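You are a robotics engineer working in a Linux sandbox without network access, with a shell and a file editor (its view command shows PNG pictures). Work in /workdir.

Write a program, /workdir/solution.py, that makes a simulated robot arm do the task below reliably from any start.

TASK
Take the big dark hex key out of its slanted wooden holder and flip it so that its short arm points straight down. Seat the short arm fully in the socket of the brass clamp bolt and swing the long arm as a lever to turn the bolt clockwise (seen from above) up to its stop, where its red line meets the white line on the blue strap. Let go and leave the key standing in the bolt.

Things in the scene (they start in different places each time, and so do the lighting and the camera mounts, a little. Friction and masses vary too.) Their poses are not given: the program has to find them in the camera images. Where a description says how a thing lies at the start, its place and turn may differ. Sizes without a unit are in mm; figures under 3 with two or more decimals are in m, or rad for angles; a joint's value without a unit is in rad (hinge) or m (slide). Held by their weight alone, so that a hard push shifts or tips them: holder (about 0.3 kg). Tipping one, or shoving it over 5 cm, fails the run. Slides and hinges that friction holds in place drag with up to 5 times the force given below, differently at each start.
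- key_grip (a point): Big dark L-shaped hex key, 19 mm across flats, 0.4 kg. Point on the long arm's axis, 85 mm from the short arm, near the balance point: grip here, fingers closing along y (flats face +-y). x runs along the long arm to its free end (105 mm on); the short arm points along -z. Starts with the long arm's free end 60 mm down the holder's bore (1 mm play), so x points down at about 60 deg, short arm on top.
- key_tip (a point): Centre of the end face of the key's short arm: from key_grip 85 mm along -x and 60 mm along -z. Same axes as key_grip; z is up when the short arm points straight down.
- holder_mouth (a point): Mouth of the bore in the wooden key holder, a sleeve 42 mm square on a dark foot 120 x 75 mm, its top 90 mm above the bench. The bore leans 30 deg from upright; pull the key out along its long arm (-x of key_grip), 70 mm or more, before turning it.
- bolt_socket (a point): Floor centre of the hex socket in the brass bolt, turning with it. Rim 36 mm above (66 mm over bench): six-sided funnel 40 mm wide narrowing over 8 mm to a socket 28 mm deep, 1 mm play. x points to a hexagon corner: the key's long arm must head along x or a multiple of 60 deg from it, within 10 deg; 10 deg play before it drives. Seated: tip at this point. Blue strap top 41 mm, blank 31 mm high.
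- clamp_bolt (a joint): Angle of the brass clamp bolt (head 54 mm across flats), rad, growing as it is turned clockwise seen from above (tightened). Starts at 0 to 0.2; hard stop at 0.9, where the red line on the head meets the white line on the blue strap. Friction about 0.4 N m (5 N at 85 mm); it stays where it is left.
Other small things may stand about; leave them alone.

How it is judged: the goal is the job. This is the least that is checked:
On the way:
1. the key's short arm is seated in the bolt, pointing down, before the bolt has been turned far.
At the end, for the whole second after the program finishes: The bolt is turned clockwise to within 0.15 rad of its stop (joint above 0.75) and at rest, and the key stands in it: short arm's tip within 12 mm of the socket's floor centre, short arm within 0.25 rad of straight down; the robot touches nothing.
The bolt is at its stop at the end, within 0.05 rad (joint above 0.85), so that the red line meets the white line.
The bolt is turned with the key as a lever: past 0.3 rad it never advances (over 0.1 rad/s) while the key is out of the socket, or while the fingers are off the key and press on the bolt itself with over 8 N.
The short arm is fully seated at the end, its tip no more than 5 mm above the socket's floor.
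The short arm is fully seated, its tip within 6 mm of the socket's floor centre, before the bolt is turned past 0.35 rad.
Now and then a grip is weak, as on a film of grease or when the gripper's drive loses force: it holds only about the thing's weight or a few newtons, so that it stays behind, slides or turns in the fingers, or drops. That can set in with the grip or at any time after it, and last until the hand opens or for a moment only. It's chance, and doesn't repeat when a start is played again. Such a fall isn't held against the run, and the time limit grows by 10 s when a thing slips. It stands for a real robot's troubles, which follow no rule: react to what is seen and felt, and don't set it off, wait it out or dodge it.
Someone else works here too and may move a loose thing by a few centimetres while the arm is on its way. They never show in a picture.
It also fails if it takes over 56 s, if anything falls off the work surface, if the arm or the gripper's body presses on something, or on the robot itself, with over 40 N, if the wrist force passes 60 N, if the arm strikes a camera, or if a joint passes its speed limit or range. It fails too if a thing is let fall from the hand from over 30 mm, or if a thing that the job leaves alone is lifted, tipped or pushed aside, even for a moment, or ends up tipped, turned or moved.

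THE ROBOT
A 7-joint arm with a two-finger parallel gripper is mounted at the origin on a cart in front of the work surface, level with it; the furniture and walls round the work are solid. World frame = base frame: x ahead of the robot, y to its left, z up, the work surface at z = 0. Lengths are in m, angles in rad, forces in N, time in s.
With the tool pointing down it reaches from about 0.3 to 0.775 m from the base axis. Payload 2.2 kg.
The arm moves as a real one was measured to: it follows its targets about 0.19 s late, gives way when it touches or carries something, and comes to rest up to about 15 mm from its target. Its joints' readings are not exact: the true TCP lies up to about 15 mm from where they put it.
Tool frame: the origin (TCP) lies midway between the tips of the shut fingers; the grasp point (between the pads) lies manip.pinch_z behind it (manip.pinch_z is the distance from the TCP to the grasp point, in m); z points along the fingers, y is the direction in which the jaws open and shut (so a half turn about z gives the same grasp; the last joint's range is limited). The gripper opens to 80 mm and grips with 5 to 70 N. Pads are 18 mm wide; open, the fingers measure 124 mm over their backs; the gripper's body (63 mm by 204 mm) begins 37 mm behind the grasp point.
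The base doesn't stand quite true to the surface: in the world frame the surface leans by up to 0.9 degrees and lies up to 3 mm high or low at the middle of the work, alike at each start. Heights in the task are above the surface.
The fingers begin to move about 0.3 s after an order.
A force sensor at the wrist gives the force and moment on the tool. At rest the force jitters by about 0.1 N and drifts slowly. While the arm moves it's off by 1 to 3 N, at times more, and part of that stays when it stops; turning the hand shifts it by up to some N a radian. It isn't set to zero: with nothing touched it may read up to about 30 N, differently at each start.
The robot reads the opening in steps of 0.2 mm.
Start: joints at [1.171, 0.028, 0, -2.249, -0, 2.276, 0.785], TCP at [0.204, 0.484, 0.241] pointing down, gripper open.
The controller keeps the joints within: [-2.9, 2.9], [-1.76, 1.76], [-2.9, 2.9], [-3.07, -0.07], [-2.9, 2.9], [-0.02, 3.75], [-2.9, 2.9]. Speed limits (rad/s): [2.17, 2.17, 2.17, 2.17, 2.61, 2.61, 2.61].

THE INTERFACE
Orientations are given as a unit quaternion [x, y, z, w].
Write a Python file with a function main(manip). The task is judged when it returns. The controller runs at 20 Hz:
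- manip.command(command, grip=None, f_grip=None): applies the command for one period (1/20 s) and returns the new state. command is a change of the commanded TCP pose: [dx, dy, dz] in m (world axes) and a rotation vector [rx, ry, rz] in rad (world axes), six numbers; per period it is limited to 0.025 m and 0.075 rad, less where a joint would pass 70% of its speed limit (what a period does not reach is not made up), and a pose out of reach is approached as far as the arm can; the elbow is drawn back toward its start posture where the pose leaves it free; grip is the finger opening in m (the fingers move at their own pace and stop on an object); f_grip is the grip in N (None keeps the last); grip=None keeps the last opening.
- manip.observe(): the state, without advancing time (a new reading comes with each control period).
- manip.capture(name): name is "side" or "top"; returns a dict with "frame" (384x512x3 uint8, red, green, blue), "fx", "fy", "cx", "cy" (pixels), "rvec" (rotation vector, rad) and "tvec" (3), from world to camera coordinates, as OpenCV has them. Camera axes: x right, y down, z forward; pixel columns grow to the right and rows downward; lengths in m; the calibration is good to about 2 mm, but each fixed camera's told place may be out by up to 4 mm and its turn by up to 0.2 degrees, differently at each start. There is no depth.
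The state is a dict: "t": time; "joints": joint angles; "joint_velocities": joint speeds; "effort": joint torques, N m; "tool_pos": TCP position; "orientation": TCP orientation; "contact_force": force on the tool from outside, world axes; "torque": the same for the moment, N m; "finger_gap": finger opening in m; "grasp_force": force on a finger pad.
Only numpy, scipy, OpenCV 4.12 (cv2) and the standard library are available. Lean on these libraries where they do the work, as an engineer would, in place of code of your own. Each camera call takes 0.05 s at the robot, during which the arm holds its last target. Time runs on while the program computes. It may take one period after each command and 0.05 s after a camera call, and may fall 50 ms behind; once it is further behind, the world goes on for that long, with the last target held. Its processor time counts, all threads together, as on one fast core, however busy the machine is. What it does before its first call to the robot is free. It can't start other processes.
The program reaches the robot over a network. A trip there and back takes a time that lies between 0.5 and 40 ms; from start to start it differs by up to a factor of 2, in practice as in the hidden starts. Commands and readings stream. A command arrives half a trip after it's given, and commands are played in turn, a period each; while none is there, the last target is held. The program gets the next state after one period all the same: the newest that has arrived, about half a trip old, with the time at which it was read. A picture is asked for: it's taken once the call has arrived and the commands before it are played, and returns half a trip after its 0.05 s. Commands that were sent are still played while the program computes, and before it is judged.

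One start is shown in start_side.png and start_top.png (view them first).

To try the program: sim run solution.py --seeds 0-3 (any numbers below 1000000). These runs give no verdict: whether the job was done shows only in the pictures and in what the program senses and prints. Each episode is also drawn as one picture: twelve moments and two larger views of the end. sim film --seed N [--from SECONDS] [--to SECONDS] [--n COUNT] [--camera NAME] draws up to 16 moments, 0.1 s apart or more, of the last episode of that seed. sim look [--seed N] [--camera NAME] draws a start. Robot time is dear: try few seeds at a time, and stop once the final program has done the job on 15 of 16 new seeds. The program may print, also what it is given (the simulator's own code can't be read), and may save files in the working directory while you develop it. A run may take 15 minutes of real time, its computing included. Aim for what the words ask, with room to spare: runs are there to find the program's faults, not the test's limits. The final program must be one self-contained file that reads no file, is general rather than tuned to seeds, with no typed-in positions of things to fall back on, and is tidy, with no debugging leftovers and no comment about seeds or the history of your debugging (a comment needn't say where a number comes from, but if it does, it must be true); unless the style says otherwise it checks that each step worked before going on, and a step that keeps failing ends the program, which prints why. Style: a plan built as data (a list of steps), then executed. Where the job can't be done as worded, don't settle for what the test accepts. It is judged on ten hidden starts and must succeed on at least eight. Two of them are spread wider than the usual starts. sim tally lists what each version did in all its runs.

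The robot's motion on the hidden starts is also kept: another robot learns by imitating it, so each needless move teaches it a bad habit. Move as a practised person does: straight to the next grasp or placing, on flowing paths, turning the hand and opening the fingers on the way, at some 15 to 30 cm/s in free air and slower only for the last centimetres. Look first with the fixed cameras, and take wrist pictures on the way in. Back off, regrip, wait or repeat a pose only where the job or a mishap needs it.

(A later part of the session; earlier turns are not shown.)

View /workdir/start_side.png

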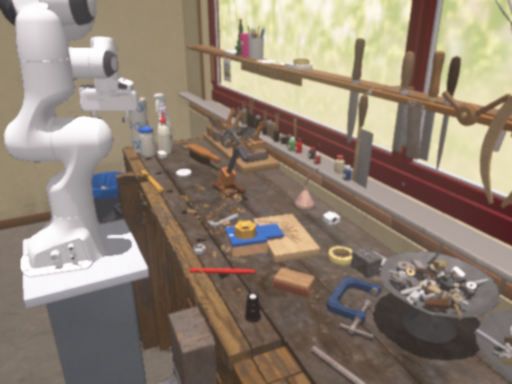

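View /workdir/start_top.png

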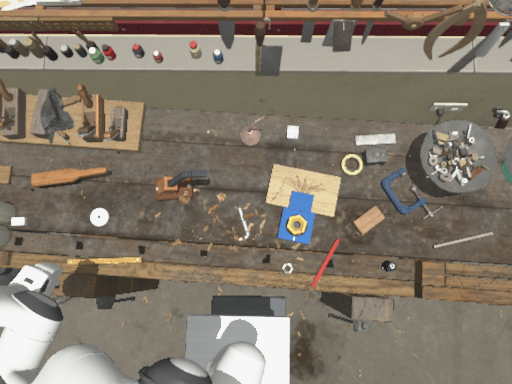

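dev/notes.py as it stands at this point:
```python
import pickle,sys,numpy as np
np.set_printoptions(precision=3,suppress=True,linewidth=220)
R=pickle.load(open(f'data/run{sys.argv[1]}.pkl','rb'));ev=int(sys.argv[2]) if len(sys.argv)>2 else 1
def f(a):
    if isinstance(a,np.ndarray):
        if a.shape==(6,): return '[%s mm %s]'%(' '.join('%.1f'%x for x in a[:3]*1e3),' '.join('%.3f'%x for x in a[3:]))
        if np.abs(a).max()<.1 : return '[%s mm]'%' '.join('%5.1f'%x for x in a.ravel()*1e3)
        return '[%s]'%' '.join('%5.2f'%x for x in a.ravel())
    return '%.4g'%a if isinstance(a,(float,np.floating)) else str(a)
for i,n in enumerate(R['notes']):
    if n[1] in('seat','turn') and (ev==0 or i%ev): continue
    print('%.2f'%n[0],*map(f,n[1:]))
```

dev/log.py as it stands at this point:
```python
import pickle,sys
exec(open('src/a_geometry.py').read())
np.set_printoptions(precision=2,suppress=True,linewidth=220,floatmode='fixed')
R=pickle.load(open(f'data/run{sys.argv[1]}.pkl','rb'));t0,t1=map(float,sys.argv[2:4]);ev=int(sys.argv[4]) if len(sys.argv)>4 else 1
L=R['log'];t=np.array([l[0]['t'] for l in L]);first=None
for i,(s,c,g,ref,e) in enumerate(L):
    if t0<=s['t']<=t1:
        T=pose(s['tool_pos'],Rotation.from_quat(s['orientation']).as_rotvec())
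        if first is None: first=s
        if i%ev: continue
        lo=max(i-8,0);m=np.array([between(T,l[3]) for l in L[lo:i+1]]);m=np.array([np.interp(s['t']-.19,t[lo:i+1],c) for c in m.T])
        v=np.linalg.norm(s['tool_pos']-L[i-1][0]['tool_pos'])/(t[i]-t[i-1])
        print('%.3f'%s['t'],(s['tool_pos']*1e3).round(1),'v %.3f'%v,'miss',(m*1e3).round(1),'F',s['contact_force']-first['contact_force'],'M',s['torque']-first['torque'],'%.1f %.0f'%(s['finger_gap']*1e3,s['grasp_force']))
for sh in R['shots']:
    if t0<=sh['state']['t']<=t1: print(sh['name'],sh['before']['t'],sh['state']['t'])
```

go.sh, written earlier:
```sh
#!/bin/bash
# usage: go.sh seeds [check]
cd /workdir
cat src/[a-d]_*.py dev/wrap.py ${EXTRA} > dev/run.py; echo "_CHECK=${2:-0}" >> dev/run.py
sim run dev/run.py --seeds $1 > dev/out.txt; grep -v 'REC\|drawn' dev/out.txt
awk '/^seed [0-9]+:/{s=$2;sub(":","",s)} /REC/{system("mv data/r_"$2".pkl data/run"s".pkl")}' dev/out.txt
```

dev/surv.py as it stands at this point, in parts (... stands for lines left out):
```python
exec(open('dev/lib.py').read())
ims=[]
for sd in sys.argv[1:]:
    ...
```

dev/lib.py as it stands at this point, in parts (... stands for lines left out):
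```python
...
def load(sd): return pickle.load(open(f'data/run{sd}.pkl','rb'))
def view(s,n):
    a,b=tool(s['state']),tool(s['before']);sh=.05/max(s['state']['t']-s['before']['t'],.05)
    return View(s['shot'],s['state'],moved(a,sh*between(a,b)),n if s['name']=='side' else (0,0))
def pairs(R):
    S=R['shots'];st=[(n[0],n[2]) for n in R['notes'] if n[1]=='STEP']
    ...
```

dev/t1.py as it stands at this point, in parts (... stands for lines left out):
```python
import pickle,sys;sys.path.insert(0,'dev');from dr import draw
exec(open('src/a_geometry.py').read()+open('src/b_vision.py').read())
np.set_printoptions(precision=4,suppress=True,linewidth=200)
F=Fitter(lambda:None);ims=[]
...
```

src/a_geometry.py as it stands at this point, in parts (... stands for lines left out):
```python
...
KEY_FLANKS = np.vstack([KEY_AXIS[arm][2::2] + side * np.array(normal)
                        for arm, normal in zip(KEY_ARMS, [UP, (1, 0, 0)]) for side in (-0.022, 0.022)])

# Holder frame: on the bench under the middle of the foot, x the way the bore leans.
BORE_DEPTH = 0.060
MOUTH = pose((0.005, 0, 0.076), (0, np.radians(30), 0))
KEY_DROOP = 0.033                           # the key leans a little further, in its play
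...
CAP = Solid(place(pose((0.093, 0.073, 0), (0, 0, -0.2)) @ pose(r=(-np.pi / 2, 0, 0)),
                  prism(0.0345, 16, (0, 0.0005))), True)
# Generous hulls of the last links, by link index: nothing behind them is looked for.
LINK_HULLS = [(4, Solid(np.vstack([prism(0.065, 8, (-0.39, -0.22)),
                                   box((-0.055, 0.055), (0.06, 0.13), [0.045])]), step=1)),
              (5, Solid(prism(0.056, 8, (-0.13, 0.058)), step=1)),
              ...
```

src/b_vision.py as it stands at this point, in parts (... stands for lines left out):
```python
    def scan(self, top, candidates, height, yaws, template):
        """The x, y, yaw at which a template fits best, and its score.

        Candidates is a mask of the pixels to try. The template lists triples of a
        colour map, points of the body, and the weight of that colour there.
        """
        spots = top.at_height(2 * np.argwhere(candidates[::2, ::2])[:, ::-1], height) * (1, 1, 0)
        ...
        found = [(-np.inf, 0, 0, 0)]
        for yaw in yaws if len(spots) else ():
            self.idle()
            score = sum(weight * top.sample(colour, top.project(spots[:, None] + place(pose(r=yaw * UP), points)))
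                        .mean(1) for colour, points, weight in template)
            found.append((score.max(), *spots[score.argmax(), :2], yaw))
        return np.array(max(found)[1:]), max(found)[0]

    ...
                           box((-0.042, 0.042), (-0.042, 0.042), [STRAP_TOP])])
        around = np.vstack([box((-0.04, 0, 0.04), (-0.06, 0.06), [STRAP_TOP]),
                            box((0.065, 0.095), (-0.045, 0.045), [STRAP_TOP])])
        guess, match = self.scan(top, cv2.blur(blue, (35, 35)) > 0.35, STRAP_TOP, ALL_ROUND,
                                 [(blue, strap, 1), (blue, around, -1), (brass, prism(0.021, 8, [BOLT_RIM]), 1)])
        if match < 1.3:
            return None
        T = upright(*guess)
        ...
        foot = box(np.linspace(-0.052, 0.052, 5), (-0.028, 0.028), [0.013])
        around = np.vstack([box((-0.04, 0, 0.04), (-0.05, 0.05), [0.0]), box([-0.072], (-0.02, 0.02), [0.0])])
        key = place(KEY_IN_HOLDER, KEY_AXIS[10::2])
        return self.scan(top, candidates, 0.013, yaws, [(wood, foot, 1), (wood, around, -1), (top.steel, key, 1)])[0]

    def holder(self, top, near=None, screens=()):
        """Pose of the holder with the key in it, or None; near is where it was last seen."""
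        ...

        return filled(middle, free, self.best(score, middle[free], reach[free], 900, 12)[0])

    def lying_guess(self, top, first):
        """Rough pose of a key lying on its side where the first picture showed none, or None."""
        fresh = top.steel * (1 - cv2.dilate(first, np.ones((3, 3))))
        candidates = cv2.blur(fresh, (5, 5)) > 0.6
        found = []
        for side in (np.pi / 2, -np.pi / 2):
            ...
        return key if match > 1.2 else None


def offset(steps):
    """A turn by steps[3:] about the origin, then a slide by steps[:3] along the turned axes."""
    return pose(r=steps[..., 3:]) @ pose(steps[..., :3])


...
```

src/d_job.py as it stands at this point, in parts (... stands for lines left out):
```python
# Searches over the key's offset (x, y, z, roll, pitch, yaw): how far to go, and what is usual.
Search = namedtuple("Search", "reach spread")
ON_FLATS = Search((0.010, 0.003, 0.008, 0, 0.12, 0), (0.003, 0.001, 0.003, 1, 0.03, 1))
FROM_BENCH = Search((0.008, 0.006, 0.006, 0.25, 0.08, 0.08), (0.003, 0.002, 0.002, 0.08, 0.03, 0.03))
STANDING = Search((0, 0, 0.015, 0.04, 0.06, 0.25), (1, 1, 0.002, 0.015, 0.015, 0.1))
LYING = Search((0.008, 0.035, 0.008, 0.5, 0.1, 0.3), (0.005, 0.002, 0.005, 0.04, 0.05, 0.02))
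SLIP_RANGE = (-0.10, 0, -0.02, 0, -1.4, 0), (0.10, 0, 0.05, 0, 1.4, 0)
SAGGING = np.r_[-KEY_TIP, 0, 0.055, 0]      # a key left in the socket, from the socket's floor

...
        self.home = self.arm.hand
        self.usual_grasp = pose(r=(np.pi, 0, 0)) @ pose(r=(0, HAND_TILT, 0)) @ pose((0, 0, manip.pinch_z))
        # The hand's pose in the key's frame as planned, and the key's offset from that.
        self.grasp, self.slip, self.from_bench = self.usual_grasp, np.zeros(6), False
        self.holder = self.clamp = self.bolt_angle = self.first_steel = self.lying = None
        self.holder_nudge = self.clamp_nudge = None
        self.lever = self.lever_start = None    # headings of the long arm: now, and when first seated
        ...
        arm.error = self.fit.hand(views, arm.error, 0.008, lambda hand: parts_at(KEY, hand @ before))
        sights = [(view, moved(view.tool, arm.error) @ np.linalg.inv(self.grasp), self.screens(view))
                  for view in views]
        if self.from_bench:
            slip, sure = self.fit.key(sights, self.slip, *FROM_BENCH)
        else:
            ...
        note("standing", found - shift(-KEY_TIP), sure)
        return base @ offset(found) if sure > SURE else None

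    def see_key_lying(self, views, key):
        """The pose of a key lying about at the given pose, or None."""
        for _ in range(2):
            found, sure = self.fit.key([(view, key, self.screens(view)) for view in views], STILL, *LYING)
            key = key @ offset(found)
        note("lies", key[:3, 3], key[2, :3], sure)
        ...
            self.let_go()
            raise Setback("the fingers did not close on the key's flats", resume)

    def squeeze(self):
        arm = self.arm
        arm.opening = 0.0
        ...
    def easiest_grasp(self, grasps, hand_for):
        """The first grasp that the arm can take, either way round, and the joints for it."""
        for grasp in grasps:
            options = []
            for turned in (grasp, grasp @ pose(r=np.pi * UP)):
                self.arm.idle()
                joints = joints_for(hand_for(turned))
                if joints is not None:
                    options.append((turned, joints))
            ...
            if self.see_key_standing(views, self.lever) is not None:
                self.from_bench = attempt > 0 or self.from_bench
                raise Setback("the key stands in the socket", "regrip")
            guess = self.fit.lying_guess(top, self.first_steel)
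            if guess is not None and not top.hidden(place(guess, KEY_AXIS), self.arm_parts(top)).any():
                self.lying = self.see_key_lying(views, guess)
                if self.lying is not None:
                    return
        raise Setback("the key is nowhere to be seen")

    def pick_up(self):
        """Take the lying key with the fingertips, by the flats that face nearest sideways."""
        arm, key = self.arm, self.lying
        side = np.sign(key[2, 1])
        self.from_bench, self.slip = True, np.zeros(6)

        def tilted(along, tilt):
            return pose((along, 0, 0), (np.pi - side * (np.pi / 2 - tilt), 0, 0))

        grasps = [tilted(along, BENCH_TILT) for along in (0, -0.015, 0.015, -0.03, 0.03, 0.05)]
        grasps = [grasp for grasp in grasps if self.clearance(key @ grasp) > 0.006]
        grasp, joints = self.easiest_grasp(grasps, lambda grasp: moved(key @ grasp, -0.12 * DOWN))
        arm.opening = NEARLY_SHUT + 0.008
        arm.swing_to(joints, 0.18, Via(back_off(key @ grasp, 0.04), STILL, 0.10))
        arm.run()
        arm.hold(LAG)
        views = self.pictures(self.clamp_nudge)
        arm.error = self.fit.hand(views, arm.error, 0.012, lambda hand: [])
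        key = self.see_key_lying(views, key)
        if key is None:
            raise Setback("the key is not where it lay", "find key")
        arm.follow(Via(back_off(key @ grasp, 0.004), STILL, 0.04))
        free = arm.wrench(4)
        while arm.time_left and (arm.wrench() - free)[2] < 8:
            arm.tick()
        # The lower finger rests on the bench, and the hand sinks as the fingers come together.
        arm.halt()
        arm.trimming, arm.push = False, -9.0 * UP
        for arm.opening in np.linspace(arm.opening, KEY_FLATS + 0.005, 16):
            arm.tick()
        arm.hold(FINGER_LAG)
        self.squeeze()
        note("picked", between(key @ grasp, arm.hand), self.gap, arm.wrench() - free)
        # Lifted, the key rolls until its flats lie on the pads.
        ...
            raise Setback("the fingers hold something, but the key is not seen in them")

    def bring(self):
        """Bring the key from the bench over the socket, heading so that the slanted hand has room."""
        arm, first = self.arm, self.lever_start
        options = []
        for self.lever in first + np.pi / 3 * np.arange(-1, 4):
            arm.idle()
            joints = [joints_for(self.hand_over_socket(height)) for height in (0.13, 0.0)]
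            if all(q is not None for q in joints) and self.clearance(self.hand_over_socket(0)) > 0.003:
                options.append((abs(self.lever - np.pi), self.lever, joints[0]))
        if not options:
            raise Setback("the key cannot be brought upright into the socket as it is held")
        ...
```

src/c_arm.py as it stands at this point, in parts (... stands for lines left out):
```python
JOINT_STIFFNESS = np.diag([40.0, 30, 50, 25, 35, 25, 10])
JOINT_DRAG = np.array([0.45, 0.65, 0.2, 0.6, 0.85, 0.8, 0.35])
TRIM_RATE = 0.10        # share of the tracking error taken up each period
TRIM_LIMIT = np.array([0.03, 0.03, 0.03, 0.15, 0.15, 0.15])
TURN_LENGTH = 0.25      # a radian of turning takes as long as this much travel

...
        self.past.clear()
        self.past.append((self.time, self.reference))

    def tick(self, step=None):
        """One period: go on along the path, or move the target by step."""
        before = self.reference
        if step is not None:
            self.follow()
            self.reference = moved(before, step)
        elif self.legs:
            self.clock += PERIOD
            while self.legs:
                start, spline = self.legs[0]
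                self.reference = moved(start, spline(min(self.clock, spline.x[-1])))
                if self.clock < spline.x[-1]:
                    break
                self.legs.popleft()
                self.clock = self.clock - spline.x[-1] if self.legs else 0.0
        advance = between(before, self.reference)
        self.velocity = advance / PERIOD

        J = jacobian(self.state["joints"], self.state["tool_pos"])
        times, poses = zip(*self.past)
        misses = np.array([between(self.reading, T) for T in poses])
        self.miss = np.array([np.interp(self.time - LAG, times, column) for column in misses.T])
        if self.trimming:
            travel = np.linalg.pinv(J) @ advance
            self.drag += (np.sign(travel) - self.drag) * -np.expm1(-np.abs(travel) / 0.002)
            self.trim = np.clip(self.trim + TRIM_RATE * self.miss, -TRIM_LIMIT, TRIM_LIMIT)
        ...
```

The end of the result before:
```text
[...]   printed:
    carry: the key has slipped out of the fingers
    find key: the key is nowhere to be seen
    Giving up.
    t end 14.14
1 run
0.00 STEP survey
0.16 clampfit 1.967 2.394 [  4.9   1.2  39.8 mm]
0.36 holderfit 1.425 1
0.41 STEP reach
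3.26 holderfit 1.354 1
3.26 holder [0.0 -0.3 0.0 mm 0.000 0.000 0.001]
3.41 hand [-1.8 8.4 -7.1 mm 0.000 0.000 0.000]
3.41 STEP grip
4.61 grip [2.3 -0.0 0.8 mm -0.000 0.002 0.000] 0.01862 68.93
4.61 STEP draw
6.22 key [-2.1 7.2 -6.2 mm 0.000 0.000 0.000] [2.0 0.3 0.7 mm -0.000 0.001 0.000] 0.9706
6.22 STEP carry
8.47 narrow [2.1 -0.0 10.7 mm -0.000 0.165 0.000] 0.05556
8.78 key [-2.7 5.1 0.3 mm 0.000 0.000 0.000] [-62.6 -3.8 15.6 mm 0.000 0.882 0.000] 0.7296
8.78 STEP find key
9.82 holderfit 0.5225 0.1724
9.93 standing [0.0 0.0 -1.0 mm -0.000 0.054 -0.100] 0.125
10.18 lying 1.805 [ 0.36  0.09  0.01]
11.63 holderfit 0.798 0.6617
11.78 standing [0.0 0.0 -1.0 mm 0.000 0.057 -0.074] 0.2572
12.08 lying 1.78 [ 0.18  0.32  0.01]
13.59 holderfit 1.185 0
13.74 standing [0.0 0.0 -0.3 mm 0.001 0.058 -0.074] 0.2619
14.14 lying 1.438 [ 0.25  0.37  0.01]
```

```bash
cd /workdir; cat > dev/all.py <<'E'
exec(open('dev/lib.py').read())
R=load(sys.argv[1]);P=list(pairs(R))[int(sys.argv[2]):][:4];c=[]
for name,V,a,b in P:
    print(name,a['state']['t'])
    c.append(np.vstack([cv2.resize(np.clip(v.rgb[y:y+220,x:x+220,::-1]-8,0,255).astype('u1'),None,fx=2,fy=2,interpolation=cv2.INTER_CUBIC) for v,(x,y) in zip(V,((130,110),(130,80)))]))
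cv2.imwrite('dev/g.png',np.hstack(c))
E
python3 dev/all.py 21 3
```

View /workdir/dev/g.png

```text
Traceback (most recent call last):
  File "/workdir/dev/all.py", line 2, in <module>
    R=load(sys.argv[1]);P=list(pairs(R))[int(sys.argv[2]):][:4];c=[]
                          ~~~~^^^^^^^^^^
  File "<string>", line 16, in pairs
  File "<string>", line 10, in view
  File "<string>", line 251, in __init__
TypeError: unsupported operand type(s) for +: 'float' and 'NoneType'
```

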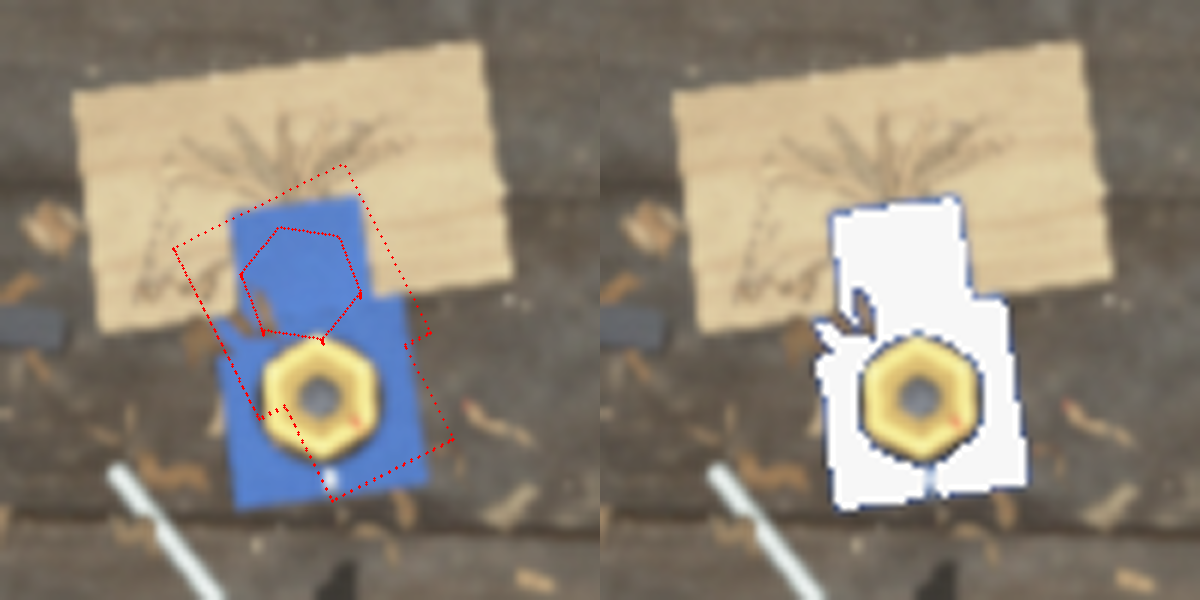

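```bash
cd /workdir; sed -i "s/n if s\['name'\]=='side' else/n if s['name']=='side' and n is not None else/" dev/lib.py; python3 dev/all.py 21 3
```

View /workdir/dev/g.png

```text
carry 8.1167
find key 9.575
find key 11.3833
find key 13.2833
```

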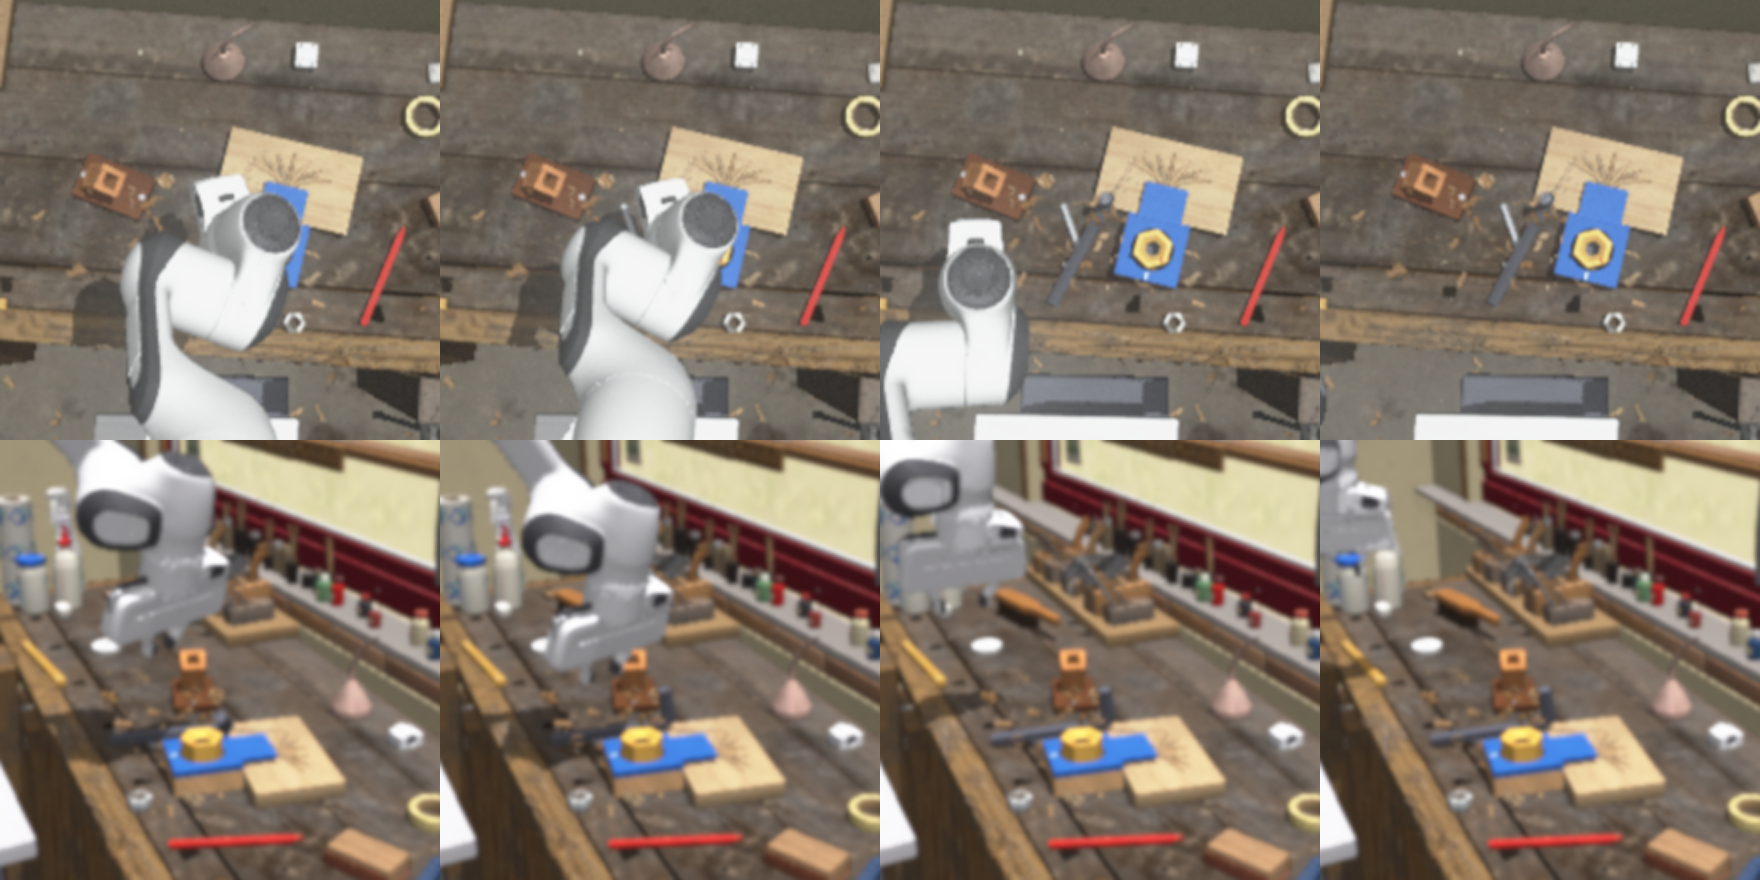

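```bash
cd /workdir; python3 - <<'E'
a=open('src/a_geometry.py').read()
a=a.replace("LINK_HULLS = [(4,","LINK_HULLS = [(3, Solid(prism(0.090, 8, (-0.07, 0.13)), step=1)),\n              (4,")
open('src/a_geometry.py','w').write(a)
b=open('src/b_vision.py').read()
b=b.replace("def lying_guess(self, top, first):","def lying_guess(self, top, first, screens):")
b=b.replace('''        candidates = cv2.blur(fresh''','''        for solid, T in screens:
            cv2.fillConvexPoly(fresh, cv2.convexHull(top.project(place(T, solid.corners)).astype(np.int32)), 0)
        candidates = cv2.blur(fresh''')
open('src/b_vision.py','w').write(b)
d=open('src/d_job.py').read()
d=d.replace("lying_guess(top, self.first_steel)","lying_guess(top, self.first_steel, self.arm_parts(top))")
open('src/d_job.py','w').write(d)
E
dev/go.sh 22-24 0 '("carry",1.0,0.25,0.026,5)'; for i in 22 23 24; do python3 dev/notes.py $i 0 | sed -n '/STEP carry/,$p'; done
```

```text
seed 22: ran (39.94 s)
  peaks (forces smoothed over 0.04 s; joint_speed as a share of its limit): {'wrist_N': 12.88, 'joint_speed': 0.45}
  printed:
    carry: the key has slipped out of the fingers
    seat: the key is in the socket, but not held fit for turning
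    Done: the bolt is at its stop and the key stands in it.
    t end 38.53
seed 23: ran (41.76 s)
  peaks (forces smoothed over 0.04 s; joint_speed as a share of its limit): {'wrist_N': 24.13, 'joint_speed': 0.72}
  printed:
    carry: the key has slipped out of the fingers
    pick up: the key has slipped out of the fingers
    pick up: the key has slipped out of the fingers
    pick up: the key is not where it lay
    Giving up: 'pick up' has been tried 3 times.
    t end 40.35
seed 24: ran (16.68 s)
  peaks (forces smoothed over 0.04 s; joint_speed as a share of its limit): {'wrist_N': 5.85, 'joint_speed': 0.27}
  printed:
    carry: the key has slipped out of the fingers
    find key: the key is nowhere to be seen
    Giving up.
    t end 15.27
3 run
6.88 STEP carry
8.68 STEP find key
9.82 holderfit 1.12 0
9.93 standing [0.0 0.0 0.4 mm 0.001 0.054 0.154] 0.05027
10.07 lying 1.683 [ 0.40  0.06  0.01]
11.53 holderfit 1.124 0
11.73 standing [0.0 0.0 -0.1 mm -0.001 0.044 0.161] 0.0637
11.83 lying 1.998 [ 0.40  0.06  0.01]
12.23 lies [ 0.41  0.07  0.01] [-0.00 -1.00 -0.01] 0.622
12.23 STEP pick up
17.34 lies [ 0.41  0.07  0.01] [-0.01 -1.00 -0.01] 0.6091
19.84 picked [-4.0 0.9 2.6 mm 0.018 0.005 0.009] 0.01987 [-271.2 1058.2 514.8 mm 0.155 -0.020 0.107]
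21.65 key [-5.7 0.8 -2.5 mm 0.000 0.000 0.000] [-5.0 2.1 0.1 mm -0.075 -0.003 0.009] 0.937
21.65 STEP bring
25.96 key [-4.3 -1.8 0.1 mm 0.000 0.000 0.000] [-2.4 3.2 -1.3 mm -0.114 -0.024 0.010] 0.9632
25.96 STEP seat
28.57 key [-5.1 -2.1 0.3 mm 0.000 0.000 0.000] [-3.0 3.7 -1.6 mm -0.123 -0.012 0.015] 0.8479
28.57 seated [  0.7  -1.6   3.6 mm] 0.001616
28.57 STEP regrip
32.17 standing [0.0 0.0 0.6 mm 0.001 0.057 0.017] 0.8599
33.38 grip [-2.3 -0.0 4.8 mm -0.000 0.006 0.000] 0.01862 69.51
33.73 STEP seat
34.58 key [-6.7 -2.7 -0.6 mm 0.000 0.000 0.000] [-2.9 0.1 4.5 mm -0.000 0.029 0.000] 0.875
34.58 seated [ -0.6  -2.3   1.2 mm] 0.002556
34.58 STEP turn
37.02 stop -0.04021 1.979 1.02 0.01862
37.02 STEP release
38.53 standing [0.0 0.0 -0.2 mm 0.000 0.063 0.005] 0.9231
6.27 STEP carry
8.07 STEP find key
9.22 holderfit 1.169 0
9.32 standing [0.0 0.0 0.2 mm 0.000 0.052 0.174] 0.125
9.38 lying 0.8679 [ 0.27  0.60  0.01]
10.93 holderfit 1.192 5.545e-05
11.07 standing [0.0 0.0 0.1 mm 0.001 0.059 0.212] 0.2375
11.18 lying 1.474 [ 0.41 -0.06  0.01]
12.68 holderfit 1.166 0
12.83 standing [0.0 0.0 -1.1 mm 0.001 0.080 0.266] 0.3822
12.98 lying 1.996 [ 0.42 -0.06  0.01]
13.38 lies [ 0.42 -0.06  0.01] [ 0.00 -1.00 -0.00] 0.9643
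13.38 STEP pick up
16.74 lies [ 0.42 -0.06  0.01] [ 0.00 -1.00 -0.00] 0.9286
19.44 picked [-3.0 0.8 30.3 mm 0.015 0.005 -0.010] 0.00358 [27.0 64.9 -30.8 mm 0.013 -0.014 0.012]
19.49 STEP find key
20.60 holderfit 1.163 0
20.70 standing [0.0 0.0 0.5 mm -0.001 0.039 0.198] 0.2191
20.80 lying 0.9547 [ 0.17  0.65  0.01]
22.55 holderfit 1.219 0
22.70 standing [0.0 0.0 -0.6 mm -0.001 0.061 0.268] 0.3539
22.80 lying 1.996 [ 0.42 -0.06  0.01]
23.15 lies [ 0.42 -0.06  0.01] [-0.00 -1.00  0.00] 0.9642
23.15 STEP pick up
25.91 lies [ 0.42 -0.06  0.01] [-0.01 -1.00 -0.00] 0.9615
27.81 picked [45.6 -83.3 15.9 mm 0.002 -0.017 -0.007] 0.02416 [-2092.7 4166.8 7981.2 mm 0.841 0.139 0.201]
28.16 STEP find key
29.27 holderfit 1.173 0
29.37 standing [0.0 0.0 -3.4 mm -0.002 0.057 0.126] 0.1667
29.42 lying 0.8891 [ 0.27  0.60  0.01]
31.07 holderfit 1.184 0
31.22 standing [0.0 0.0 -0.9 mm -0.001 0.058 0.221] 0.4093
31.27 lying 0.8891 [ 0.27  0.60  0.01]
32.48 holderfit 1.137 0
32.62 standing [0.0 0.0 -2.3 mm -0.006 0.053 0.109] 0.4649
32.73 lying 1.977 [ 0.45 -0.08  0.01]
33.08 lies [ 0.45 -0.08  0.01] [ 0.00 -1.00 -0.00] 0.9444
33.08 STEP pick up
36.03 lies [ 0.45 -0.08  0.01] [ 0.01 -1.00  0.00] 0.1
36.03 STEP find key
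36.53 holderfit 1.168 0
36.63 standing [0.0 0.0 1.0 mm -0.002 0.051 -0.051] 0.2924
36.68 lying 0.8891 [ 0.27  0.60  0.01]
38.29 holderfit 1.168 8.444e-05
38.39 standing [0.0 0.0 0.2 mm -0.003 0.053 0.154] 0.4247
38.49 lying 1.454 [ 0.45 -0.08  0.01]
39.75 holderfit 1.192 0
39.90 standing [0.0 0.0 -1.6 mm -0.007 0.053 0.112] 0.4529
40.00 lying 1.985 [ 0.45 -0.08  0.01]
40.35 lies [ 0.45 -0.08  0.01] [ 0.01 -1.00 -0.00] 0.9444
7.65 STEP carry
9.45 STEP find key
10.62 holderfit 1.198 0
10.77 standing [0.0 0.0 -1.1 mm -0.001 0.068 0.031] 0.1667
10.87 lying 1.012 [ 0.16  0.74  0.01]
12.39 holderfit 1.194 0
12.54 standing [0.0 0.0 -1.1 mm -0.003 0.053 0.068] 0.3442
12.64 lying 1.202 [ 0.45 -0.12  0.01]
13.04 lies [ 0.45 -0.13  0.02] [ 0.00  1.00 -0.01] 0.4182
14.57 holderfit 1.195 0
14.77 standing [0.0 0.0 -3.0 mm -0.001 0.058 0.033] 0.2182
14.87 lying 1.221 [ 0.45 -0.12  0.01]
15.27 lies [ 0.45 -0.13  0.02] [ 0.00  1.00 -0.00] 0.4374
```

```bash
cd /workdir; python3 dev/log.py 23 13.3 19.6 4; python3 dev/all.py 23 5; cp dev/g.png dev/g1.png;  python3 dev/all.py 24 4; python3 -c "
import cv2,numpy as np
cv2.imwrite('dev/g.png',np.hstack([cv2.imread('dev/g1.png')[:,:1320],cv2.imread('dev/g.png')[:,-440:]]))"
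```

View /workdir/dev/g.png

```text
13.483 [306.70 224.00 228.40] v 0.008 miss [ 1.90  1.00 -2.50 -0.50 -1.50  1.20] F [-0.16 -0.22 -0.94] M [0.04 0.01 0.01] 60.0 0
13.683 [311.30 216.70 225.30] v 0.070 miss [ -1.50   5.30  -0.30  14.60  12.90 -13.30] F [ 0.69 -0.56 -1.77] M [0.07 0.01 0.01] 60.0 0
13.883 [318.20 200.20 217.50] v 0.118 miss [-1.10  3.10  1.40 13.20 15.50 -7.30] F [ 0.77 -1.33  0.22] M [0.12 0.10 0.01] 47.3 0
14.083 [330.50 170.40 207.40] v 0.198 miss [-0.90  0.70  1.10  6.50 12.40 -1.50] F [-0.46  1.41 -2.40] M [0.13 0.15 0.02] 46.0 0
14.283 [347.60 129.50 194.10] v 0.246 miss [-1.90  0.50  1.00  2.60  8.00  2.20] F [ 1.40 -0.27 -0.90] M [0.14 0.23 0.02] 46.0 0
14.483 [365.70  83.90 179.00] v 0.259 miss [-2.30  0.50  1.30  2.10  4.00  3.20] F [ 0.96 -0.06 -3.11] M [0.17 0.29 0.00] 46.0 0
14.683 [381.80  38.30 165.60] v 0.243 miss [-0.60  0.60 -0.10  3.00  3.00  2.30] F [-0.55 -0.53 -0.23] M [0.21 0.39 0.02] 46.0 0
14.883 [393.40  -2.00 152.80] v 0.201 miss [ 3.80 -0.20 -0.70  4.00 -0.90  0.80] F [-0.28 -1.00  1.33] M [ 0.24  0.52 -0.01] 46.0 0
15.083 [405.90 -34.20 143.30] v 0.169 miss [  3.90  -0.40  -1.60  10.00  -8.30 -11.10] F [ 0.64 -0.11  0.73] M [0.27 0.54 0.02] 46.0 0
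15.283 [414.90 -54.60 135.10] v 0.086 miss [  2.20   1.20   0.40   6.70 -12.80   1.30] F [-0.43 -0.47 -0.99] M [ 0.28  0.56 -0.02] 46.0 0
15.483 [418.30 -55.10 128.70] v 0.042 miss [-0.30 -1.30  2.90  3.30 -9.60 -2.30] F [-0.40  0.43  0.52] M [0.38 0.57 0.04] 46.0 0
15.683 [417.20 -53.80 120.90] v 0.046 miss [ -1.60  -1.60 -10.50  -2.00   4.30   0.30] F [-1.11  0.32 -0.69] M [0.32 0.61 0.02] 46.0 0
15.883 [416.10 -50.30 110.30] v 0.060 miss [ -3.70  -3.70 -28.90 -10.70  11.30   2.80] F [ 0.09 -0.47  0.42] M [0.32 0.65 0.02] 46.0 0
16.083 [416.90 -44.70  99.60] v 0.065 miss [ -6.80  -8.30 -39.10  -7.30  11.90  -1.70] F [ 0.44 -0.46 -0.47] M [0.32 0.64 0.01] 46.0 0
16.392 [416.50 -46.60  79.50] v 0.062 miss [ -6.80  -6.30 -21.80 -22.90  -5.00  -3.50] F [-0.65 -0.10 -1.01] M [0.33 0.63 0.02] 46.0 0
16.592 [416.40 -50.60  76.50] v 0.011 miss [ -6.60  -2.30 -18.80 -28.20  -6.70   7.40] F [ 0.06 -0.31 -0.86] M [0.30 0.63 0.01] 46.0 0
16.792 [417.90 -51.20  76.70] v 0.005 miss [ -8.20  -1.70 -19.00 -20.10   0.60   4.60] F [ 0.55 -0.03 -0.28] M [0.33 0.60 0.02] 46.0 0
16.992 [416.40 -54.50  74.30] v 0.035 miss [ -6.50   1.60 -17.10   5.20   2.90   0.90] F [ 0.40  0.27 -0.37] M [ 0.33  0.62 -0.00] 46.0 0
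17.192 [412.90 -55.50  69.40] v 0.033 miss [ -1.80   2.60 -18.20  27.30   3.70  -3.00] F [-0.25 -0.68  0.06] M [0.38 0.63 0.02] 46.0 0
17.392 [408.50 -54.20  60.40] v 0.055 miss [  4.60   1.50 -19.90  29.20   0.00  -1.70] F [ 0.13 -0.01 -0.14] M [0.39 0.64 0.02] 46.0 0
17.592 [409.20 -53.80  50.10] v 0.053 miss [  6.10   1.20 -21.00  22.00  -2.00   0.00] F [ 0.65 -0.66 -0.12] M [0.38 0.64 0.01] 46.0 0
17.792 [413.40 -53.50  41.00] v 0.045 miss [  3.70   1.00 -20.70   8.70  -2.00   3.70] F [ 0.53  0.53 -0.86] M [0.36 0.63 0.03] 46.0 0
17.992 [415.50 -53.60  37.90] v 0.012 miss [  1.20   0.90 -15.50  -4.00  -5.80  12.80] F [-0.01  0.03 -0.41] M [0.37 0.62 0.03] 46.0 0
18.192 [417.00 -53.10  39.10] v 0.010 miss [ -3.60  -0.40   2.00 -12.10  -6.10   9.70] F [ 0.49 -0.09 -0.90] M [0.35 0.60 0.02] 45.1 0
18.392 [416.90 -52.40  40.20] v 0.006 miss [ -3.50  -1.10   0.90 -16.30  -6.40   8.50] F [-0.28  0.19 -0.60] M [0.33 0.60 0.02] 39.6 0
18.592 [416.50 -52.30  41.30] v 0.006 miss [ -3.10  -1.20  -0.20 -20.30  -6.30   7.70] F [ 0.25 -0.16 -0.67] M [0.32 0.59 0.02] 33.7 0
18.792 [416.30 -52.00  42.30] v 0.006 miss [ -2.90  -1.50  -1.30 -23.90  -5.80   6.90] F [ 0.18 -0.53 -0.44] M [0.33 0.60 0.02] 27.7 0
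18.992 [416.20 -51.90  43.10] v 0.003 miss [ -2.80  -1.60  -2.10 -25.60  -5.00   6.30] F [-0.17 -0.29 -0.83] M [0.32 0.60 0.01] 24.2 0
19.192 [416.10 -51.90  43.70] v 0.003 miss [ -2.70  -1.60  -2.70 -25.00  -4.30   6.40] F [ 0.09 -0.23 -0.31] M [0.32 0.60 0.03] 24.0 0
19.392 [416.00 -52.00  44.20] v 0.002 miss [ -2.60  -1.50  -3.10 -24.30  -3.70   6.60] F [ 0.43  0.15 -0.90] M [0.32 0.60 0.02] 8.2 0
19.592 [417.30 -51.70  46.10] v 0.039 miss [ -3.90  -1.80  -5.10 -28.80  -5.70  11.40] F [ 0.40  0.53 -0.58] M [0.38 0.64 0.03] 0.5 0
top 16.1833 16.2417
side 16.2917 16.3417
find key 12.3833
pick up 16.2417
find key 20.2917
find key 22.25
find key 12.075
find key 14.25
find key 15.325
```

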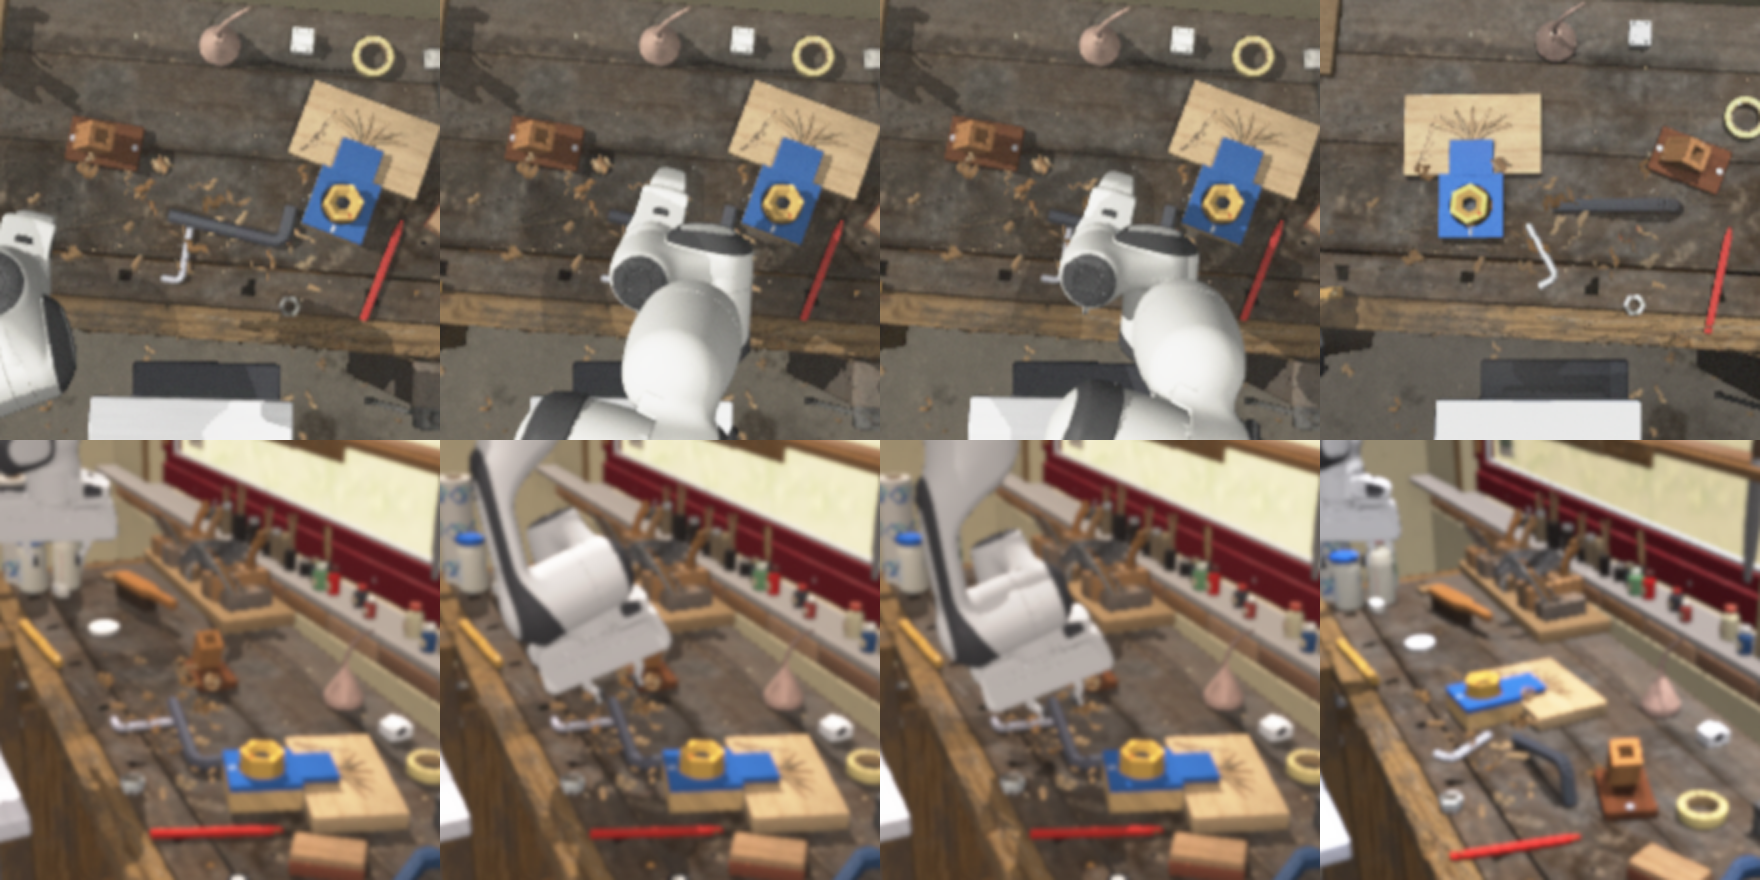

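```bash
cd /workdir; python3 - <<'E'
c=open('src/c_arm.py').read()
c=c.replace("TRIM_LIMIT = np.array([0.03, 0.03, 0.03, 0.15, 0.15, 0.15])","TRIM_LIMIT = np.array([0.08, 0.08, 0.08, 0.3, 0.3, 0.3])\nJOINT_SPEED = 0.5 * np.array([2.17, 2.17, 2.17, 2.17, 2.61, 2.61, 2.61])    # paths slow down to this")
i=c.index("        before = self.reference");j=c.index("        times, poses")
c=c[:i]+'''        before = self.reference
        J = jacobian(self.state["joints"], self.state["tool_pos"])
        inverse = np.linalg.pinv(J)
        if step is not None:
            self.follow()
            self.reference = moved(before, step)
        elif self.legs:
            haste = np.abs(inverse @ self.legs[0][1](self.clock, 1) / JOINT_SPEED).max()
            self.advance(PERIOD / max(1, haste))
        step = between(before, self.reference)
        self.velocity = step / PERIOD

'''+c[j:]
c=c.replace("np.linalg.pinv(J) @ advance","inverse @ step")
c=c.replace('''    def tick(self''','''    def advance(self, seconds):
        self.clock += seconds
        while self.legs:
            start, spline = self.legs[0]
            self.reference = moved(start, spline(min(self.clock, spline.x[-1])))
            if self.clock < spline.x[-1]:
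                break
            self.legs.popleft()
            self.clock = self.clock - spline.x[-1] if self.legs else 0.0

    def tick(self''')
open('src/c_arm.py','w').write(c)

a=open('src/a_geometry.py').read()
a=a.replace('''
# Holder frame''','''# How a dropped key can be picked up: lying on either side, or arched on its tip and free end.
RESTING = [pose(KEY_FLATS / 2 * UP, (np.pi / 2, 0, 0)), pose(KEY_FLATS / 2 * UP, (-np.pi / 2, 0, 0)),
           pose(0.039 * UP, (0, 0.267, 0))]

# Holder frame''')
open('src/a_geometry.py','w').write(a)

b=open('src/b_vision.py').read()
b=b.replace('''The template lists triples of a
        colour map, points of the body, and the weight of that colour there.''','''The template lists a view, a
        colour map of it, points of the body, and the weight of that colour there.''')
b=b.replace('''            score = sum(weight * top.sample(colour, top.project(spots[:, None] + place(pose(r=yaw * UP), points)))
                        .mean(1) for colour, points, weight in template)
''','''            turn = pose(r=yaw * UP)
            score = sum(weight * view.sample(colour, view.project(spots[:, None] + place(turn, points))).mean(1)
                        for view, colour, points, weight in template)
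''')
b=b.replace('''        guess, match = self.scan(top, cv2.blur(blue, (35, 35)) > 0.35, STRAP_TOP, ALL_ROUND,
                                 [(blue, strap, 1), (blue, around, -1), (brass, prism(0.021, 8, [BOLT_RIM]), 1)])
''','''        template = [(top, blue, strap, 1), (top, blue, around, -1), (top, brass, prism(0.021, 8, [BOLT_RIM]), 1)]
        guess, match = self.scan(top, cv2.blur(blue, (35, 35)) > 0.35, STRAP_TOP, ALL_ROUND, template)
''')
b=b.replace('''        return self.scan(top, candidates, 0.013, yaws, [(wood, foot, 1), (wood, around, -1), (top.steel, key, 1)])[0]
''','''        template = [(top, wood, foot, 1), (top, wood, around, -1), (top, top.steel, key, 1)]
        return self.scan(top, candidates, 0.013, yaws, template)[0]
''')
i=b.index("    def lying_guess");j=b.index("\n\ndef offset")
b=b[:i]+'''    def resting_guess(self, top, side, first, screens):
        """Rough pose of a key resting where the first picture showed no steel, or None."""
        fresh = top.steel * (1 - cv2.dilate(first, np.ones((3, 3))))
        for solid, T in screens:
            cv2.fillConvexPoly(fresh, cv2.convexHull(top.project(place(T, solid.corners)).astype(np.int32)), 0)
        candidates = cv2.blur(fresh, (5, 5)) > 0.6
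        found = []
        for rest in RESTING:
            template = [(view, steel, place(rest, KEY_AXIS[arm]), weight) for arm in KEY_ARMS
                        for view, steel, weight in ((top, fresh, 1), (side, side.steel, 0.4))]
            x, match = self.scan(top, candidates, rest[2, 3], np.arange(-np.pi, np.pi, 0.08), template)
            found.append((match, upright(*x) @ rest))
        match, key = max(found, key=lambda pair: pair[0])
        note("lying", np.array([f[0] for f in found]), key[:3, 3])
        return key if match > 1.8 else None
'''+b[j:]
open('src/b_vision.py','w').write(b)

d=open('src/d_job.py').read()
d=d.replace("SLIP_RANGE =","ARCHED = Search((0.010, 0.008, 0.020, 0.15, 0.15, 0.1), (0.005, 0.005, 0.003, 0.04, 0.03, 0.05))\nSLIP_RANGE =")
d=d.replace("lying_guess(top, self.first_steel","resting_guess(*views, self.first_steel")
d=d.replace("see_key_lying","see_key_resting").replace("self.lying","self.resting").replace("from_bench","sideways").replace("FROM_BENCH","SIDEWAYS")
d=d.replace('''a key lying about at the given pose, or None."""
''','''a dropped key that rests about at the given pose, or None."""
        search = ARCHED if key[2, 2] > 0.7 else LYING
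''').replace("STILL, *LYING)","STILL, *search)")
i=d.index("    def pick_up");j=d.index("    def bring")
d=d[:i]+'''    def pick_up(self):
        """Take the dropped key by the flats that face most nearly sideways, and lift it."""
        arm, key = self.arm, self.resting
        self.sideways, self.slip = key[2, 2] < 0.7, np.zeros(6)
        side = np.sign(key[2, 1])
        grasps = [self.usual_grasp]
        if self.sideways:
            grasps = [pose((along, 0, 0), (np.pi - side * (np.pi / 2 - BENCH_TILT), 0, 0))
                      for along in (0, -0.015, 0.015, -0.03, 0.03, 0.05)]
        self.grasp, joints = self.easiest_grasp([grasp for grasp in grasps if self.clearance(key @ grasp) > 0.006],
                                                lambda grasp: moved(key @ grasp, -0.12 * DOWN))
        arm.opening = NEARLY_SHUT + 0.008
        arm.swing_to(joints, 0.18, Via(back_off(key @ self.grasp, 0.04), STILL, 0.10))
        arm.run()
        arm.settle()
        views = self.pictures(self.clamp_nudge)
        arm.error = self.fit.hand(views, arm.error, 0.012, lambda hand: [])
        key = self.see_key_resting(views, key)
        if key is None:
            raise Setback("the key is not where it lay", "find key")
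        if self.sideways:
            self.pinch_on_bench(key)
            self.slip[3] = -side * (np.pi / 6 - BENCH_TILT) / 2     # lifted, it rolls onto its flats
        else:
            self.close_on(key, "find key")
        arm.trimming, arm.push = True, KEY_WEIGHT * UP
        arm.follow(Via(moved(arm.hand, -0.14 * DOWN), STILL, 0.10))
        arm.run(watch=self.check_held)
        if np.isinf(self.see_key_in_hand(self.clamp_nudge)):
            raise Setback("the fingers hold something, but the key is not seen in them")

'''+d[j:]
d=d.replace('''    def squeeze(self):''','''    def pinch_on_bench(self, key):
        """Grip a lying key: the lower finger rests on the bench, and the hand sinks as they close."""
        arm = self.arm
        arm.follow(Via(back_off(key @ self.grasp, 0.004), STILL, 0.04))
        free = arm.wrench(4)
        while arm.time_left and (arm.wrench() - free)[2] < 8:
            arm.tick()
        arm.halt()
        arm.trimming, arm.push = False, -9.0 * UP
        for opening in np.linspace(arm.opening, KEY_FLATS + 0.005, 16):
            arm.opening = opening
            arm.tick()
        arm.hold(FINGER_LAG)
        self.squeeze()
        note("picked", between(key @ self.grasp, arm.hand), self.gap, (arm.wrench() - free)[:3])

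    def squeeze(self):''')
d=d.replace('''        options = []
        for self.lever in first + np.pi / 3 * np.arange(-1, 4):
''','''        options = []
        for turns in range(-1, 4):
            self.lever = first + turns * np.pi / 3
''').replace("options.append((abs(self.lever - np.pi), self.lever","options.append((abs(self.lever - wanted), self.lever").replace("arm, first = self.arm, self.lever_start","arm, first, wanted = self.arm, self.lever_start, np.pi if self.sideways else LEVER_HEADING")
d=d.replace("so that the slanted hand has room","so that the hand has room")
open('src/d_job.py','w').write(d)
c=open('src/c_arm.py').read()
c=c.replace('''    def snap(''','''    def settle(self):
        """Wait, for a second at most, until the hand has caught up with its target."""
        for _ in range(20):
            self.tick()
            if travel_length(between(self.reading, self.reference)) < 0.005:
                break

    def snap(''')
open('src/c_arm.py','w').write(c)
E
python3 -c "
exec(open('dev/lib.py').read())
for r in RESTING: print([place(r,s)[:,2].min().round(4) for s in SECTIONS])
for side in (1,-1):
    g=lambda t:pose((0,0,0),(np.pi-side*(np.pi/2-t),0,0))
    print(between(np.eye(4),g(BENCH_TILT)@np.linalg.inv(g(np.pi/6))), -side*(np.pi/6-BENCH_TILT))
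"
dev/go.sh 23-24 0 '("carry",1.0,0.25,0.026,5)'; for i in 23 24; do python3 dev/notes.py $i 0 | sed -n '/STEP carry/,$p'; done
```

```text
[np.float64(0.0), np.float64(0.0), np.float64(0.0), np.float64(-0.0), np.float64(-0.0)]
[np.float64(-0.0), np.float64(-0.0), np.float64(-0.0), np.float64(-0.0), np.float64(-0.0)]
[np.float64(0.0007), np.float64(0.0461), np.float64(0.0454), np.float64(0.0412), np.float64(0.0007)]
[ 0.     0.     0.    -0.175  0.     0.   ] -0.17453292519943292
[0.    0.    0.    0.175 0.    0.   ] 0.17453292519943292
seed 23: ran (29.67 s)
  peaks (forces smoothed over 0.04 s; joint_speed as a share of its limit): {'wrist_N': 10.78, 'joint_speed': 0.56}
  printed:
    carry: the key has slipped out of the fingers
    Done: the bolt is at its stop and the key stands in it.
    t end 28.27
seed 24: ran (31.26 s)
  peaks (forces smoothed over 0.04 s; joint_speed as a share of its limit): {'wrist_N': 8.04, 'joint_speed': 0.3}
  printed:
    carry: the key has slipped out of the fingers
    Done: the bolt is at its stop and the key stands in it.
    t end 29.84
2 run
6.12 STEP carry
7.92 STEP find key
9.03 holderfit 1.172 0
9.07 standing [0.0 0.0 -12.1 mm -0.001 0.065 0.214] 0.25
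9.18 lying [ 0.92  1.06  1.32] [ 0.27  0.63  0.04]
10.68 holderfit 1.198 0
10.82 standing [0.0 0.0 -14.3 mm 0.000 0.064 -0.062] 0.5
10.93 lying [ 1.27  1.10  2.11] [ 0.46 -0.05  0.04]
12.38 holderfit 1.174 0
12.53 standing [0.0 0.0 -14.2 mm 0.001 0.065 -0.059] 0.5
12.68 lying [ 1.58  1.60  2.55] [ 0.46 -0.05  0.04]
12.98 lies [ 0.46 -0.05  0.04] [-0.28 -0.01  0.96] 0.8929
12.98 STEP pick up
16.24 lies [ 0.46 -0.05  0.04] [-0.28 -0.01  0.96] 0.8929
17.29 grip [-1.1 -0.0 2.8 mm -0.000 0.001 0.000] 0.01862 69.62
19.10 key [-5.0 -1.1 -1.7 mm 0.000 0.000 0.000] [-2.3 -0.3 3.5 mm -0.000 -0.007 0.000] 0.9706
19.10 STEP bring
21.15 key [-4.5 1.7 -2.4 mm 0.000 0.000 0.000] [-3.0 -0.2 5.0 mm -0.000 -0.001 0.000] 0.9444
21.15 STEP seat
24.51 key [-4.7 2.4 -1.8 mm 0.000 0.000 0.000] [-4.0 -0.2 5.3 mm -0.000 -0.003 0.000] 0.875
24.51 seated [ -1.4  -1.5   2.0 mm] 0.0009351
24.51 STEP turn
26.81 stop -0.05339 2.478 1.547 0.01862
26.81 STEP release
28.27 standing [0.0 0.0 -0.4 mm 0.000 0.057 -0.023] 0.875
7.50 STEP carry
9.30 STEP find key
10.42 holderfit 1.193 0
10.52 standing [0.0 0.0 -1.1 mm 0.000 0.068 0.029] 0.1667
10.67 lying [ 1.53  1.40  2.46] [ 0.45 -0.12  0.04]
12.14 holderfit 1.192 0
12.29 standing [0.0 0.0 -0.7 mm -0.003 0.052 0.069] 0.3653
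12.44 lying [ 1.73  1.47  2.79] [ 0.44 -0.12  0.04]
12.79 lies [ 0.45 -0.12  0.04] [-0.26  0.02  0.97] 0.97
12.79 STEP pick up
15.72 lies [ 0.45 -0.12  0.04] [-0.26  0.02  0.96] 0.9706
16.77 grip [-0.8 -0.0 2.6 mm 0.000 0.000 -0.000] 0.01897 67.69
18.58 key [-8.5 7.6 -2.3 mm 0.000 0.000 0.000] [-1.0 -0.3 4.3 mm 0.000 -0.005 -0.000] 0.9705
18.58 STEP bring
21.95 key [-10.2 4.8 -1.2 mm 0.000 0.000 0.000] [-0.9 0.2 4.2 mm 0.000 0.000 -0.000] 0.9583
21.95 STEP seat
25.77 key [-10.6 5.1 -1.1 mm 0.000 0.000 0.000] [-1.2 -0.0 4.5 mm 0.000 0.005 -0.000] 0.9101
25.77 seated [ -1.7   0.3   1.5 mm] 0.0009156
25.77 STEP turn
28.32 stop -0.07945 2.083 1.227 0.01862
28.32 STEP release
29.84 standing [0.0 0.0 -0.7 mm 0.001 0.057 -0.026] 0.8598
```

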